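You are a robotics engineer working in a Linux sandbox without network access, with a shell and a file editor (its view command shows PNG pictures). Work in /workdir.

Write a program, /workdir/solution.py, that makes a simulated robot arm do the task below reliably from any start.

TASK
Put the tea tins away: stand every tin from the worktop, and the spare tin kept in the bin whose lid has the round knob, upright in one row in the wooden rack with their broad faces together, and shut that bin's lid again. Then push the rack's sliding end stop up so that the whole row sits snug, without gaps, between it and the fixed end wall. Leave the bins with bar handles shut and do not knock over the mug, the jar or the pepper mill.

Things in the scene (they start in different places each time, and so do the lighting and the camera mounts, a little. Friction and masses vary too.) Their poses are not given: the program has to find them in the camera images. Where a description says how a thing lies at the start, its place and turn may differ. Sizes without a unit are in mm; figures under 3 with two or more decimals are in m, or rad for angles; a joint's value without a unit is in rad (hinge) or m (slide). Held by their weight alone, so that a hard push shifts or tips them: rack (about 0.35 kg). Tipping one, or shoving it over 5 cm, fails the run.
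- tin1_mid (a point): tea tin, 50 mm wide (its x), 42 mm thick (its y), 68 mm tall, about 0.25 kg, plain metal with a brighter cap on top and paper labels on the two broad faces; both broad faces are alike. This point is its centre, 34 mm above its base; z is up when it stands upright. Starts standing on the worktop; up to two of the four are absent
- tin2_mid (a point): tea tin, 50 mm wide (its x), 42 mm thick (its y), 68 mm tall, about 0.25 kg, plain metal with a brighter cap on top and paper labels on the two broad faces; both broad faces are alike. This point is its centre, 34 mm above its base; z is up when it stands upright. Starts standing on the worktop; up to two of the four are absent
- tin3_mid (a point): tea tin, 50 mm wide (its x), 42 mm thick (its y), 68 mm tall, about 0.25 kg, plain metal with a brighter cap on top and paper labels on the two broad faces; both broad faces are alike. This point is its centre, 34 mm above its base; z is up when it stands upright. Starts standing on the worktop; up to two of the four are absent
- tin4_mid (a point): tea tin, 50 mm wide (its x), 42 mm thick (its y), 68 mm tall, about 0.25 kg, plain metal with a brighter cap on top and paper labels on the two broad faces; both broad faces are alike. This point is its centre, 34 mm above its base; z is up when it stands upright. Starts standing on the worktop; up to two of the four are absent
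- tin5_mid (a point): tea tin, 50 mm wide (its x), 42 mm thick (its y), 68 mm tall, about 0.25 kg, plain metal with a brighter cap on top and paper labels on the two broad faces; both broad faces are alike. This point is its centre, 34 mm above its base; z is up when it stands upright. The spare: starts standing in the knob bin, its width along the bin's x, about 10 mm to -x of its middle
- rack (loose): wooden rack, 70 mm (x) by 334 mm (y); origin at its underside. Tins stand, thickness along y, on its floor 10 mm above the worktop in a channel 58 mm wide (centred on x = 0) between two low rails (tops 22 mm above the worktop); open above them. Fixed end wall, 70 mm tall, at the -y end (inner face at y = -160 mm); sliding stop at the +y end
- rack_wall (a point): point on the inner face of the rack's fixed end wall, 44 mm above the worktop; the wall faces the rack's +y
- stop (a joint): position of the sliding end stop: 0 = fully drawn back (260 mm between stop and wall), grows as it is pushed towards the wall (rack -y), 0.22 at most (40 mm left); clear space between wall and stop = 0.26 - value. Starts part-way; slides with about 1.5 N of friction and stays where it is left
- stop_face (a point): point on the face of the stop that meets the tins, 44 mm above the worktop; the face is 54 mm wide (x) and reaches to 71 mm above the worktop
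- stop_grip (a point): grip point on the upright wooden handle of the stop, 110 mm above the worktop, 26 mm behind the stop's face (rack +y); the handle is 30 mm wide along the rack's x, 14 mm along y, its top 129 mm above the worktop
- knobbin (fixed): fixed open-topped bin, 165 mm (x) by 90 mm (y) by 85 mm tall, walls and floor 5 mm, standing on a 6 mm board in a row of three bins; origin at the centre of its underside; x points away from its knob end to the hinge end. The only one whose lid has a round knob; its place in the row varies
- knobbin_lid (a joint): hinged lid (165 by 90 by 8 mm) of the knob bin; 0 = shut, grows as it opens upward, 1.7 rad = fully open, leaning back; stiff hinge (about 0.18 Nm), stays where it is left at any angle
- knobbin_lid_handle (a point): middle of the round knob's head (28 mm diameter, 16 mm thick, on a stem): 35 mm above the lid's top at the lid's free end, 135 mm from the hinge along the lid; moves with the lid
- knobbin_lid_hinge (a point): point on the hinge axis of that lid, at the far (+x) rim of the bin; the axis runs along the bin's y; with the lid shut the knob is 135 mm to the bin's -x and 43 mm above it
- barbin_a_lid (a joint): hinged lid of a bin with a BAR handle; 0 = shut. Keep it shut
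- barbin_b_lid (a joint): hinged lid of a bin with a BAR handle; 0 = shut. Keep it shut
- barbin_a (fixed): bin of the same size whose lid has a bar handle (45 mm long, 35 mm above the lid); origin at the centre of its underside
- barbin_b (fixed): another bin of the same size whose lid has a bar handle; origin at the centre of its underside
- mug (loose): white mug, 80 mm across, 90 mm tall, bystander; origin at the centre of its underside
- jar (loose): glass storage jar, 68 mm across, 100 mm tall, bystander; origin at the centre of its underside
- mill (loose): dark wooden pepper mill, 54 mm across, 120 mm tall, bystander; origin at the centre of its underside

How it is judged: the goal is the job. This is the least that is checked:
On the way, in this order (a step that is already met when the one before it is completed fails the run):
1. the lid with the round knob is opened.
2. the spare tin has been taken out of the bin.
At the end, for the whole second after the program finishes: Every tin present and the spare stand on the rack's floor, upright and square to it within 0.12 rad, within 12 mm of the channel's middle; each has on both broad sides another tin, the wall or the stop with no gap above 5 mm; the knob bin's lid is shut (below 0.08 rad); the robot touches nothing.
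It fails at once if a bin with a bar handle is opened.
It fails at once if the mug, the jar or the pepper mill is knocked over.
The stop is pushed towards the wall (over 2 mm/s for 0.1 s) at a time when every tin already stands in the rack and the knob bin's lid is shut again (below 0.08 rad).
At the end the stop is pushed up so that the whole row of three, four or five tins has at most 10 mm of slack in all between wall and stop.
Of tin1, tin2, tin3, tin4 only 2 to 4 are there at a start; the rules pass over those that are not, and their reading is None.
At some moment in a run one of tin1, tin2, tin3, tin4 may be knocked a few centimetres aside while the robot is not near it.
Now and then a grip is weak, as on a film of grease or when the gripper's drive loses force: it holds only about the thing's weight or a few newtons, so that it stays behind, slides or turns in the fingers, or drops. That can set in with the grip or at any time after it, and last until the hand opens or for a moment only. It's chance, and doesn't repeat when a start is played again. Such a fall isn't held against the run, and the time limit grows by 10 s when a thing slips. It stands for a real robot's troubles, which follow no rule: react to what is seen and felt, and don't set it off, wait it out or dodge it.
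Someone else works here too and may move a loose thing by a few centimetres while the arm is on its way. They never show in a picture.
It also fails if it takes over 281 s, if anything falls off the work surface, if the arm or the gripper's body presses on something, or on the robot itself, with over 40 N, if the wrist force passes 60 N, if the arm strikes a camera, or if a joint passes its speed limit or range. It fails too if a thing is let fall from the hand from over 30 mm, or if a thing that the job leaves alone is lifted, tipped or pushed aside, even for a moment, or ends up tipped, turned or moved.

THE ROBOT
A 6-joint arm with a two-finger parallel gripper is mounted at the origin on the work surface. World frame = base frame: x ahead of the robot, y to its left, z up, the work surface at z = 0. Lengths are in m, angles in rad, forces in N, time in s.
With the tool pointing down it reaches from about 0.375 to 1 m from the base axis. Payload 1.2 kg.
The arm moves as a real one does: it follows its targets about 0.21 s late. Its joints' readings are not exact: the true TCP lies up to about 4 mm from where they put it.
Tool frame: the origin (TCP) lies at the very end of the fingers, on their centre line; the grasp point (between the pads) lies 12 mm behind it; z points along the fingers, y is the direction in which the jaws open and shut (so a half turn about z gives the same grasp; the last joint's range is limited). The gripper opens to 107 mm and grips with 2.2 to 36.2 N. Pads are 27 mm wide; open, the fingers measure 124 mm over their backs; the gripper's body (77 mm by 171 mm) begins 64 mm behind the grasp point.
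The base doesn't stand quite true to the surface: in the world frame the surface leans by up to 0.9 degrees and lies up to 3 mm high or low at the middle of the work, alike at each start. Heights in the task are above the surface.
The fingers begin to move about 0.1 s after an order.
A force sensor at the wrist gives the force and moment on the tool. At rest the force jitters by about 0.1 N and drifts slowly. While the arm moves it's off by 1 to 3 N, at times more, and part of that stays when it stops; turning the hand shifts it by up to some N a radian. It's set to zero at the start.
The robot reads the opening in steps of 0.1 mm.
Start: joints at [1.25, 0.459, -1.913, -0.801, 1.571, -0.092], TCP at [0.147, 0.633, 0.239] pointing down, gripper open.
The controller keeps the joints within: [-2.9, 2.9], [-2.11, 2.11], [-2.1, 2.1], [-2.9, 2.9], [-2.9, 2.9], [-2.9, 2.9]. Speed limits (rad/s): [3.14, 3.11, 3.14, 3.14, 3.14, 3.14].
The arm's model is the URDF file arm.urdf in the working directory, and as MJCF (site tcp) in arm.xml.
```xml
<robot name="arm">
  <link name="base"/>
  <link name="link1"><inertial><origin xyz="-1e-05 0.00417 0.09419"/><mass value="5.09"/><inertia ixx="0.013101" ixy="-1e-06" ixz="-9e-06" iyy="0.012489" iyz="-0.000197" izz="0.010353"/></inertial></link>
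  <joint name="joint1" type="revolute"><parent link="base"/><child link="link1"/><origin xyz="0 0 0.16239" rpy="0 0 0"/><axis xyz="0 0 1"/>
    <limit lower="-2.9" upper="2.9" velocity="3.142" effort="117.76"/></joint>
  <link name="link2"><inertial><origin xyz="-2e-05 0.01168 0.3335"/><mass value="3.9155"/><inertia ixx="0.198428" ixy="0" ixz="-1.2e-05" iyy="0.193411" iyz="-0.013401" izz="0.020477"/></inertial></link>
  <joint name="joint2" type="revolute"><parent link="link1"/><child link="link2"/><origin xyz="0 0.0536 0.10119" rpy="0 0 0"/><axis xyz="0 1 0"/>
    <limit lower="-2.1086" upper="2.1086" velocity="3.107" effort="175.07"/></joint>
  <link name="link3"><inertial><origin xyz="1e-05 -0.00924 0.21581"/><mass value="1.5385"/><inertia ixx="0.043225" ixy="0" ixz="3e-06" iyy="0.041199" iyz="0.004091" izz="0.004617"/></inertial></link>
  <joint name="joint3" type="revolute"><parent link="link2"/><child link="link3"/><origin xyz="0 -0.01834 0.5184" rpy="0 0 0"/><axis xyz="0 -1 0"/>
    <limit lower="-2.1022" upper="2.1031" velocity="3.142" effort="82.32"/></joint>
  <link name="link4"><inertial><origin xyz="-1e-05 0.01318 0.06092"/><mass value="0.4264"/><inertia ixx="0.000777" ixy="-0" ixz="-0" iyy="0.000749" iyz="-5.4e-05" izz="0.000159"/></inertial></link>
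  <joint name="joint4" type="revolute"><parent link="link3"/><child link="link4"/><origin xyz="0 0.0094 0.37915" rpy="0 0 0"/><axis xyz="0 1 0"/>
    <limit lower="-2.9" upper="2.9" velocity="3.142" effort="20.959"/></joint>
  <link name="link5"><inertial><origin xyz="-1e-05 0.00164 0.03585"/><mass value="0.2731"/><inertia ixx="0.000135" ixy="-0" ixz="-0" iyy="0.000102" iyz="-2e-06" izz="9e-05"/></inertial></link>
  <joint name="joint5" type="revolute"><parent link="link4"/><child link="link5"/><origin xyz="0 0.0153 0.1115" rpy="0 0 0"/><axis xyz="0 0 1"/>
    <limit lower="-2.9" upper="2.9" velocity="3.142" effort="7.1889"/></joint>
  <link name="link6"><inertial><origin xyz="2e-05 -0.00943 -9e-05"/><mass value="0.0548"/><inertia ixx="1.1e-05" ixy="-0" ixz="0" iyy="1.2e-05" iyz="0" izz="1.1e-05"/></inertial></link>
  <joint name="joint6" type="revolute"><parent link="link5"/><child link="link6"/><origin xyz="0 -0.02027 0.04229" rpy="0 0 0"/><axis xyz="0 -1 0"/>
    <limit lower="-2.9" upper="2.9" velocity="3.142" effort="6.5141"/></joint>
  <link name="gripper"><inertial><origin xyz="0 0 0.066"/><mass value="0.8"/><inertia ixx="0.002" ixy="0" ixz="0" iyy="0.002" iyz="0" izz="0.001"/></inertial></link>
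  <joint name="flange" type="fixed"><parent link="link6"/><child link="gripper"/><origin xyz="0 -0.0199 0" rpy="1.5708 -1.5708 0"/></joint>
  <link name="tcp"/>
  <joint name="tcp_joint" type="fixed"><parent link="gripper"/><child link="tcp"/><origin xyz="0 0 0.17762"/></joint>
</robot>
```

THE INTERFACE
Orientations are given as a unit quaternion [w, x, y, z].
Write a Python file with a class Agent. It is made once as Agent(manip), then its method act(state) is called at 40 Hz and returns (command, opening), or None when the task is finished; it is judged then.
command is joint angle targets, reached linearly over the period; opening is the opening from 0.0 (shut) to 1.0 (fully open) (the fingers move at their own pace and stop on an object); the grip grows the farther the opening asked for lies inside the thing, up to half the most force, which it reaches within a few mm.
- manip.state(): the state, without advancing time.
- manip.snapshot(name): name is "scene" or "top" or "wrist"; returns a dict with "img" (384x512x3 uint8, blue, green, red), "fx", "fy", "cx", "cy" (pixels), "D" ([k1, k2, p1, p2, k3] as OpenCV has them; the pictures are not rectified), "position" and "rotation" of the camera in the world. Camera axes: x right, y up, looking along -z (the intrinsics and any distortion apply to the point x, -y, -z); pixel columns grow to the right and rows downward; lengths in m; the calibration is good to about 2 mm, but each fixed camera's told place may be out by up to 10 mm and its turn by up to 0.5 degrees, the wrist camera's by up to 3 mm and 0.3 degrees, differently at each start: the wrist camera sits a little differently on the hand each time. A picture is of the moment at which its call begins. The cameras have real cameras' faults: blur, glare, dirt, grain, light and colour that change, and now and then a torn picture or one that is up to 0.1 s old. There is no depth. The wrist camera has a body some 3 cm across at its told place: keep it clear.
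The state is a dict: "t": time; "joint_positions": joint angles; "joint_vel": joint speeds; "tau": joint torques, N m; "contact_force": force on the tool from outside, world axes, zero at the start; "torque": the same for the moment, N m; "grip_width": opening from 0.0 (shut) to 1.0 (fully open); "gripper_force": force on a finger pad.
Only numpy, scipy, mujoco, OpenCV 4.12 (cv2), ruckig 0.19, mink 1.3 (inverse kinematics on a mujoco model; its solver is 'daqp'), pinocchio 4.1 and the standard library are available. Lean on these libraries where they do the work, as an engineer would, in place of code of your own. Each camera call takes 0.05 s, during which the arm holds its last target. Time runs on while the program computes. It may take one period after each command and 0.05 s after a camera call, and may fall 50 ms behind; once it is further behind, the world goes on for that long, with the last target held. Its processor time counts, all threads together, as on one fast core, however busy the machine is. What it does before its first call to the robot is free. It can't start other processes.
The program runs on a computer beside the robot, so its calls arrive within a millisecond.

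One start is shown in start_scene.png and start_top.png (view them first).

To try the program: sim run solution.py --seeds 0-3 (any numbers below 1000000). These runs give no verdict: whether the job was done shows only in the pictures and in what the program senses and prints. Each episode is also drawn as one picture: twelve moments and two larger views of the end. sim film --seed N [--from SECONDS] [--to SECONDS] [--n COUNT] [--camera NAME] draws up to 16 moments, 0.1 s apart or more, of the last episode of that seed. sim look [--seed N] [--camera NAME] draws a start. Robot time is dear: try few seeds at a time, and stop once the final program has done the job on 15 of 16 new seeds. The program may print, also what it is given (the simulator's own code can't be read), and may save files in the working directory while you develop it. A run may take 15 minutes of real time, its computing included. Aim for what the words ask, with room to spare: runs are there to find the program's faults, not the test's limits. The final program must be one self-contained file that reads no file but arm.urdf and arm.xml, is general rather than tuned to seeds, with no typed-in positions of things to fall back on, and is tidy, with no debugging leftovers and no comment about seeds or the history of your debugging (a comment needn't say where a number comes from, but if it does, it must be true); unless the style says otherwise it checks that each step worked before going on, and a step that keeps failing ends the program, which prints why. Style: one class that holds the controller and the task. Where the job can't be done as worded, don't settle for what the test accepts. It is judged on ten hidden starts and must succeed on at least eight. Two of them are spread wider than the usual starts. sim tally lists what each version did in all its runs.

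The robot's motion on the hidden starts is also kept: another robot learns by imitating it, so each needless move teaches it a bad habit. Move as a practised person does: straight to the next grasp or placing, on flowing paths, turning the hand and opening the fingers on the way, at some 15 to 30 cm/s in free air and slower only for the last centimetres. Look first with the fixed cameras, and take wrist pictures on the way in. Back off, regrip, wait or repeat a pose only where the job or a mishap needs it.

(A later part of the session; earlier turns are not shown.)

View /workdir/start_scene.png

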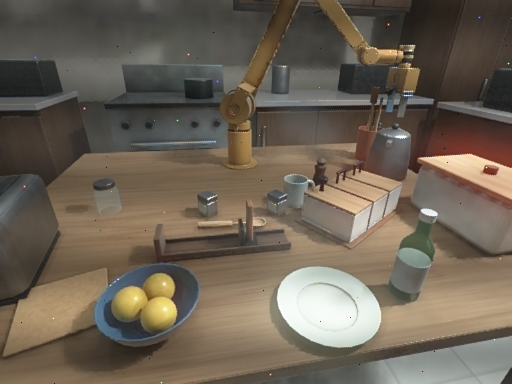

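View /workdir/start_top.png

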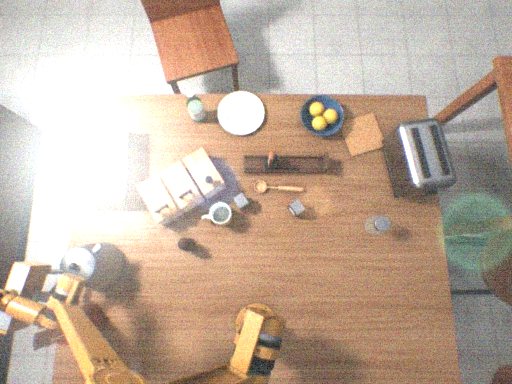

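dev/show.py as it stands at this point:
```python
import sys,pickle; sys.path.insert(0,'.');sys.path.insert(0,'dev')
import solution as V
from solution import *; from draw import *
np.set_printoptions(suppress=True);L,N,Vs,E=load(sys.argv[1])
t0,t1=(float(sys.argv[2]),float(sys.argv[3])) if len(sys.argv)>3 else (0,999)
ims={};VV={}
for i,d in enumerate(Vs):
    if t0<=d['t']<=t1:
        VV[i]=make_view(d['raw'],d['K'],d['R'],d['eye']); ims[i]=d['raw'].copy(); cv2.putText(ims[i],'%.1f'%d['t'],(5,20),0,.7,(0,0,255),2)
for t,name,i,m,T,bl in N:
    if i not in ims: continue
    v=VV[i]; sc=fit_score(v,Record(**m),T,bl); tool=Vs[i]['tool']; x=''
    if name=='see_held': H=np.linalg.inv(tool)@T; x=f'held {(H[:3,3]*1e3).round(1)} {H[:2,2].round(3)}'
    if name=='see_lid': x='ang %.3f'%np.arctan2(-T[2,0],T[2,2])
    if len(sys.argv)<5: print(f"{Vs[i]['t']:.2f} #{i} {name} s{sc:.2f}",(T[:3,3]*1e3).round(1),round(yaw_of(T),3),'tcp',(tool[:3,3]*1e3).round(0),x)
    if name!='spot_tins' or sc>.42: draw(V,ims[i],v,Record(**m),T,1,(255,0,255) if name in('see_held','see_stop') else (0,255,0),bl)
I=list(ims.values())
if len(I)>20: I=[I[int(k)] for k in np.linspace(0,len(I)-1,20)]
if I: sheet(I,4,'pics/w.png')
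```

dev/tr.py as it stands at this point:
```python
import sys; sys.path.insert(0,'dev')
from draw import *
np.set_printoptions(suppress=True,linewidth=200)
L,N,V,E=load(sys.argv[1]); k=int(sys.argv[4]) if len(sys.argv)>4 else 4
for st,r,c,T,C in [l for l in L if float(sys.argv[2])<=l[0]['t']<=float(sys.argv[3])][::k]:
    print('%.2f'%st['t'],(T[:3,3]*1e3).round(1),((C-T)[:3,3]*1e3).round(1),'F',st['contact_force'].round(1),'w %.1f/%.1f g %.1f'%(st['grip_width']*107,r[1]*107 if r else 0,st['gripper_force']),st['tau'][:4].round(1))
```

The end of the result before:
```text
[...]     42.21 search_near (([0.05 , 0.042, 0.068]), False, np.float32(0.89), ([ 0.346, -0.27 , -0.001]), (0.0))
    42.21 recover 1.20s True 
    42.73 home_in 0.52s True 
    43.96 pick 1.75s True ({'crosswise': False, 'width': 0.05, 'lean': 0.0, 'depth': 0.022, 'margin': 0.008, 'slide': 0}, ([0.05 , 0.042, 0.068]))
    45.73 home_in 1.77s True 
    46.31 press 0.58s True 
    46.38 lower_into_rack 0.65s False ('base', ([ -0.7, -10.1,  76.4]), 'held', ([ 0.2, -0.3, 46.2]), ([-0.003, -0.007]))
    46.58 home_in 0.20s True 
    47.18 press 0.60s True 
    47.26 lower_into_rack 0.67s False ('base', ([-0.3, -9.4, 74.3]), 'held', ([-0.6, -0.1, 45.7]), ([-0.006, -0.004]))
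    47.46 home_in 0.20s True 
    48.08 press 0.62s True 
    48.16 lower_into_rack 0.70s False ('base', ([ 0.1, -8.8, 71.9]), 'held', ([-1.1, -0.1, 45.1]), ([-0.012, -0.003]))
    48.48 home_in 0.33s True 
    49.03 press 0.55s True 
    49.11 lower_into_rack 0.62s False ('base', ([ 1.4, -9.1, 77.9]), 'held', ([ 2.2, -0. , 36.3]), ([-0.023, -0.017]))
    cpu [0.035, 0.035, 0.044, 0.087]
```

```bash
cd /workdir; python dev/show.py 1 34 47.5;  python dev/tr.py 1 40.3 41.2 2; python dev/tr.py 1 45 46.6 3
```

View /workdir/pics/w.png

```text
34.88 #30 see_held s0.83 [ 567.9 -168.7   97.5] -0.019 tcp [ 567. -168.  144.] held [ 0.4 -0.3 46.4] [ 0.001 -0.006]
34.88 #30 see_held s0.83 [ 567.6 -169.8   98.6] -0.019 tcp [ 567. -168.  144.] held [ 1.5 -0.1 45.2] [-0.006 -0.012]
34.88 #30 see_rack s0.54 [ 659.6 -237.5   -0.7] 0.123 tcp [ 567. -168.  144.] 
35.08 #31 see_held s0.81 [ 613.3 -161.8  118.6] 0.035 tcp [ 613. -161.  165.] held [ 0.5 -0.3 46.2] [-0.    -0.006]
35.08 #31 see_held s0.81 [ 613.2 -163.2  120.3] 0.035 tcp [ 613. -161.  165.] held [ 1.9 -0.1 44.5] [-0.008 -0.012]
35.08 #31 see_rack s0.66 [ 660.2 -231.8   -0.6] 0.074 tcp [ 613. -161.  165.] 
35.21 #32 see_held s0.78 [ 636.6 -158.   118.3] 0.066 tcp [ 636. -158.  165.] held [ 0.4 -0.4 46.2] [ 0.001 -0.006]
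35.21 #32 see_held s0.79 [ 636.4 -159.1  119.6] 0.066 tcp [ 636. -158.  165.] held [ 1.5 -0.1 44.9] [-0.006 -0.012]
35.21 #32 see_rack s0.69 [ 660.3 -232.5   -0.6] 0.083 tcp [ 636. -158.  165.] 
37.13 #33 place s0.60 [ 654.2 -157.3    9.7] 0.085 tcp [ 654. -157.   55.] 
38.88 #34 spot_tins s0.92 [ 331.7 -280.3   -0.8] 1.711 tcp [ 400. -258.  133.] 
38.88 #34 spot_tins s0.45 [ 335.4 -283.7   -0.8] -3.015 tcp [ 400. -258.  133.] 
39.13 #35 spot_tins s0.89 [ 331.2 -281.    -0.8] 1.713 tcp [ 355. -276.  128.] 
39.13 #35 spot_tins s0.56 [ 328.3 -285.4   -0.8] -3.014 tcp [ 355. -276.  128.] 
41.93 #36 spot_tins s0.89 [ 346.5 -270.3   -0.8] 1.836 tcp [ 364. -264.  125.] 
41.93 #36 spot_tins s0.52 [ 344.4 -275.2   -0.8] -2.88 tcp [ 364. -264.  125.] 
41.93 #36 spot_tins s0.02 [ 421.7 -175.3   -0.4] 0.897 tcp [ 364. -264.  125.] 
41.93 #36 spot_tins s-0.01 [ 422.4 -174.1   -0.4] 2.468 tcp [ 364. -264.  125.] 
41.93 #36 spot_tins s0.43 [ 357.6 -312.8   -1. ] 0.274 tcp [ 364. -264.  125.] 
41.93 #36 spot_tins s0.30 [ 359.2 -315.5   -1. ] 1.804 tcp [ 364. -264.  125.] 
41.93 #36 spot_tins s0.82 [ 346.6 -270.3   -0.8] 1.838 tcp [ 364. -264.  125.] 
41.93 #36 spot_tins s0.53 [ 344.2 -275.1   -0.8] -2.881 tcp [ 364. -264.  125.] 
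41.93 #36 spot_tins s0.01 [ 421.7 -175.3   -0.4] 0.898 tcp [ 364. -264.  125.] 
41.93 #36 spot_tins s-0.02 [ 423.3 -173.6   -0.4] 2.458 tcp [ 364. -264.  125.] 
41.93 #36 spot_tins s0.44 [ 357.6 -312.5   -1. ] 0.268 tcp [ 364. -264.  125.] 
41.93 #36 spot_tins s0.28 [ 359.1 -315.5   -1. ] 1.805 tcp [ 364. -264.  125.] 
42.21 #37 spot_tins s0.89 [ 346.4 -270.3   -0.8] 1.835 tcp [ 364. -264.  125.] 
42.21 #37 spot_tins s0.28 [ 341.2 -267.8   -0.8] -2.865 tcp [ 364. -264.  125.] 
42.21 #37 spot_tins s0.43 [ 358.1 -312.6   -1. ] 0.247 tcp [ 364. -264.  125.] 
42.21 #37 spot_tins s0.31 [ 359.2 -315.6   -1. ] 1.799 tcp [ 364. -264.  125.] 
42.21 #37 spot_tins s0.02 [ 419.2 -177.3   -0.4] 0.884 tcp [ 364. -264.  125.] 
42.21 #37 spot_tins s-0.02 [ 420.7 -175.8   -0.4] 2.449 tcp [ 364. -264.  125.] 
42.53 #38 spot_tins s0.89 [ 346.4 -270.4   -0.8] 1.837 tcp [ 364. -264.  124.] 
42.53 #38 spot_tins s0.56 [ 343.4 -275.6   -0.8] -2.886 tcp [ 364. -264.  124.] 
42.66 #39 spot_tins s0.88 [ 346.4 -270.4   -0.8] 1.834 tcp [ 362. -265.  121.] 
42.66 #39 spot_tins s0.27 [ 343.  -267.2   -0.8] -2.854 tcp [ 362. -265.  121.] 
45.46 #40 see_held s0.82 [ 589.9 -144.6  143.9] -0.199 tcp [ 590. -144.  190.] held [ 0.3 -0.3 46.2] [-0.004 -0.006]
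45.46 #40 see_held s0.81 [ 589.5 -145.8  145. ] -0.199 tcp [ 590. -144.  190.] held [ 1.6 -0.1 45.1] [-0.016 -0.013]
45.46 #40 see_rack s0.50 [ 656.7 -213.    -0.6] 0.096 tcp [ 590. -144.  190.] 
45.66 #41 see_held s0.80 [ 627.2 -124.1  141.8] -0.028 tcp [ 627. -124.  188.] held [ 0.4 -0.3 46.1] [-0.004 -0.007]
45.66 #41 see_held s0.79 [ 626.9 -125.2  142.8] -0.027 tcp [ 627. -124.  188.] held [ 1.5 -0.1 45.1] [-0.015 -0.013]
45.66 #41 see_rack s0.64 [ 656.  -196.8   -0.5] 0.097 tcp [ 627. -124.  188.] 
46.31 #42 see_held s0.81 [ 647.2 -112.2   77.3] 0.096 tcp [ 647. -112.  123.] held [ 0.2 -0.3 46.2] [-0.003 -0.007]
46.31 #42 see_held s0.80 [ 647.1 -113.4   78.2] 0.096 tcp [ 647. -112.  123.] held [ 1.3 -0.1 45.2] [-0.013 -0.014]
46.38 #43 see_held s0.77 [ 646.9 -111.7   76.5] 0.096 tcp [ 646. -112.  122.] held [-0.  -0.3 45.9] [-0.004 -0.006]
46.38 #43 see_held s0.77 [ 646.8 -113.3   78.3] 0.097 tcp [ 646. -112.  122.] held [ 1.5 -0.1 44.1] [-0.016 -0.015]
46.38 #43 see_rack s0.64 [ 655.6 -189.2   -0.5] 0.096 tcp [ 646. -112.  122.] 
46.51 #44 see_held s0.77 [ 647.1 -111.4   75.3] 0.097 tcp [ 647. -112.  121.] held [-0.6 -0.1 45.7] [-0.005 -0.004]
46.51 #44 see_held s0.77 [ 647.2 -114.    78.6] 0.097 tcp [ 647. -112.  121.] held [ 1.9 -0.  42.3] [-0.017 -0.016]
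46.51 #44 see_rack s0.64 [ 655.6 -189.7   -0.5] 0.094 tcp [ 647. -112.  121.] 
47.18 #45 see_held s0.75 [ 647.8 -110.8   75.1] 0.097 tcp [ 647. -112.  121.] held [-0.6 -0.1 45.7] [-0.006 -0.004]
47.18 #45 see_held s0.75 [ 647.8 -113.    78.7] 0.097 tcp [ 647. -112.  121.] held [ 1.6  0.  42.1] [-0.012 -0.017]
47.26 #46 see_held s0.76 [ 647.7 -110.6   74.3] 0.097 tcp [ 647. -112.  120.] held [-0.7 -0.1 45.5] [-0.008 -0.003]
47.26 #46 see_held s0.78 [ 647.8 -113.2   78.6] 0.097 tcp [ 647. -112.  120.] held [ 1.9 -0.  41.2] [-0.017 -0.016]
47.26 #46 see_rack s0.63 [ 655.6 -189.1   -0.5] 0.095 tcp [ 647. -112.  120.] 
47.38 #47 see_held s0.69 [ 648.  -110.5   73. ] 0.096 tcp [ 648. -112.  118.] held [-1.  -0.1 45.1] [-0.011 -0.004]
47.38 #47 see_held s0.73 [ 648.2 -113.4   78.5] 0.096 tcp [ 648. -112.  118.] held [ 1.8 -0.  39.5] [-0.016 -0.016]
47.38 #47 see_rack s0.61 [ 655.6 -189.2   -0.5] 0.095 tcp [ 648. -112.  118.] 
40.31 [ 331.3 -281.2   45.8] [-0.1  0.1 -0.6] F [-0.2  5.   0.4] w 57.5/40.0 g 0.0 [ -1.1 -22.2   1.8   1.7]
40.36 [ 331.3 -281.2   45.7] [-0.1  0.1 -0.5] F [-0.2  4.   1.5] w 50.0/40.0 g 18.1 [ -1.1 -22.    1.8   1.6]
40.41 [ 331.3 -281.2   45.7] [-0.1  0.1 -0.5] F [0.1 4.2 2.1] w 50.0/40.0 g 18.1 [ -1.1 -21.2   1.8   1.6]
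40.46 [ 331.3 -281.2   45.7] [-0.1  0.1 -0.5] F [0.4 4.2 2.3] w 50.0/40.0 g 18.1 [ -1.2 -20.9   1.8   1.5]
40.51 [ 331.3 -281.2   45.7] [ 0.4  0.3 -0.1] F [0.1 5.8 1.2] w 50.0/40.0 g 18.1 [ -1.2 -20.6   1.8   1.4]
40.56 [ 331.3 -281.1   45.6] [1.9 1.  1.2] F [0.1 4.8 2.1] w 50.0/40.0 g 18.1 [ -1.  -21.3   1.9   1.4]
40.61 [ 331.3 -281.1   45.5] [4.9 2.6 3.9] F [-0.1  4.7  2.1] w 50.0/40.0 g 18.1 [  0.6 -22.    2.3   1.5]
40.66 [ 331.3 -281.1   45.5] [9.7 5.1 8.1] F [-0.4  4.1  1.6] w 50.0/40.0 g 18.1 [  3.  -24.2   3.4   2. ]
40.71 [ 331.8 -280.7   45.7] [15.9  8.3 13.8] F [-1.1  4.4 -1.9] w 50.0/40.0 g 18.1 [  4.8 -29.5   4.    2.6]
40.76 [ 333.3 -279.7   46.7] [22.9 11.8 20.2] F [-0.6  4.6 -2.1] w 50.0/40.0 g 18.1 [  5.8 -33.4   4.3   2.7]
40.81 [ 336.1 -278.1   49.1] [30.  15.4 26.5] F [-1.4  4.5 -1.9] w 50.0/40.0 g 18.1 [  6.6 -34.6   4.6   2.7]
40.86 [ 340.7 -275.7   53. ] [36.5 18.9 32.2] F [-1.4  4.5 -1.8] w 49.9/40.0 g 18.1 [  6.9 -34.2   4.8   2.7]
40.91 [ 347.1 -272.6   58.5] [41.6 21.9 36.6] F [-1.5  4.8 -1.2] w 49.9/40.0 g 18.1 [  6.2 -32.3   4.9   2.7]
40.96 [ 355.  -268.7   65.4] [45.2 24.2 39.8] F [-1.3  4.8 -1.3] w 49.0/40.0 g 17.9 [  5.3 -30.5   5.1   2.6]
41.01 [ 364.1 -264.1   73.4] [47.6 25.6 41.8] F [-0.3  5.8  0.3] w 43.2/70.0 g 0.0 [  4.  -28.4   5.    2.3]
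41.06 [ 374.2 -259.1   82.1] [37.2 20.5 33.4] F [-0.6  6.1  0.5] w 41.1/70.0 g 0.0 [  2.8 -26.8   5.    2.3]
41.11 [ 384.9 -253.6   91.3] [25.3 14.4 25.9] F [-0.5  5.2  1. ] w 40.4/70.0 g 0.0 [ -1.7 -24.5   3.7   2. ]
41.16 [ 394.7 -248.5   99.6] [12.8  7.8 20.5] F [0.6 6.1 1.2] w 44.9/70.0 g 0.0 [ -7.4 -21.8   2.    1.8]
45.01 [ 486.1 -199.   162.7] [50.4 27.7 25.3] F [-1.7  5.  -3.1] w 50.0/40.0 g 18.1 [  0.5 -17.8   6.6   2.4]
45.08 [ 503.5 -189.9  174. ] [50.4 27.7 15.4] F [-3.5  5.7 -1.5] w 50.0/40.0 g 18.1 [  0.5 -16.1   6.6   2.4]
45.16 [ 520.8 -180.8  181.9] [50.4 27.6  7.6] F [-2.7  5.2 -0.5] w 50.0/40.0 g 18.1 [  0.5 -17.3   6.8   2.4]
45.23 [ 538.  -171.7  186.5] [50.4 27.5  3. ] F [-3.6  4.6 -2.2] w 50.0/40.0 g 18.1 [  0.6 -19.5   7.2   2.4]
45.31 [ 555.2 -162.6  188.8] [50.5 27.4  0.7] F [-2.7  5.  -2.8] w 50.0/40.0 g 18.1 [  0.6 -21.9   7.7   2.5]
45.38 [ 572.4 -153.5  189.8] [49.4 26.7 -0.3] F [-3.8  4.8 -1.9] w 50.0/40.0 g 18.1 [  0.6 -23.7   8.    2.6]
45.46 [ 589.6 -144.4  190.2] [45.2 24.5 -1.7] F [-4.   4.8 -1.5] w 50.0/40.0 g 18.1 [  0.2 -25.5   7.9   2.6]
45.58 [ 615.3 -130.3  189.3] [ 31.9  17.  -12.9] F [-2.7  3.9 -2. ] w 50.0/40.0 g 18.1 [ -2.9 -36.2   5.6   2.6]
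45.66 [ 626.8 -123.9  187.9] [ 21.2  11.5 -23.5] F [-3.5  4.  -1.7] w 50.0/40.0 g 18.1 [ -0.2 -25.2   6.4   2.2]
45.78 [ 641.5 -115.6  177.4] [  4.8   3.  -27.7] F [-3.   4.4 -2.4] w 50.0/40.0 g 18.1 [ -2.6 -39.9   5.1   2.5]
45.86 [ 644.5 -113.1  168.8] [  1.9   0.6 -25.6] F [-4.2  4.4 -2.1] w 50.0/40.0 g 18.1 [ -1.9 -35.7   5.5   1.8]
45.93 [ 645.7 -112.6  159.6] [  0.7   0.2 -23.1] F [-3.9  4.2 -2.5] w 50.0/40.0 g 18.1 [  0.  -33.3   6.1   2.2]
46.01 [ 646.  -112.5  151.7] [  0.4   0.1 -21.7] F [-3.8  3.5 -2.6] w 50.0/40.0 g 18.1 [ -0.6 -31.5   6.4   2.1]
46.08 [ 646.3 -112.5  144.6] [  0.2   0.2 -21.3] F [-4.2  4.4 -2.3] w 50.0/40.0 g 18.1 [ -0.8 -30.5   6.2   2.1]
46.16 [ 646.5 -112.5  137.6] [  0.1   0.3 -21.5] F [-4.1  3.8 -1.7] w 50.0/40.0 g 18.1 [ -0.7 -30.1   6.1   2.1]
46.23 [ 646.5 -112.5  130.6] [  0.1   0.5 -22. ] F [-4.   4.3 -1.9] w 50.0/40.0 g 18.1 [ -0.5 -30.    6.1   2. ]
46.31 [ 646.6 -112.5  123.4] [-0.  0.  0.] F [-2.2  3.3  2.6] w 50.0/40.0 g 18.2 [ -0.1 -30.    6.    2. ]
46.48 [ 646.7 -112.4  120.9] [-0.1 -0.   3.4] F [-4.9  3.9 23.8] w 50.0/40.0 g 18.1 [ -0.6 -21.2   1.2  -2.2]
```

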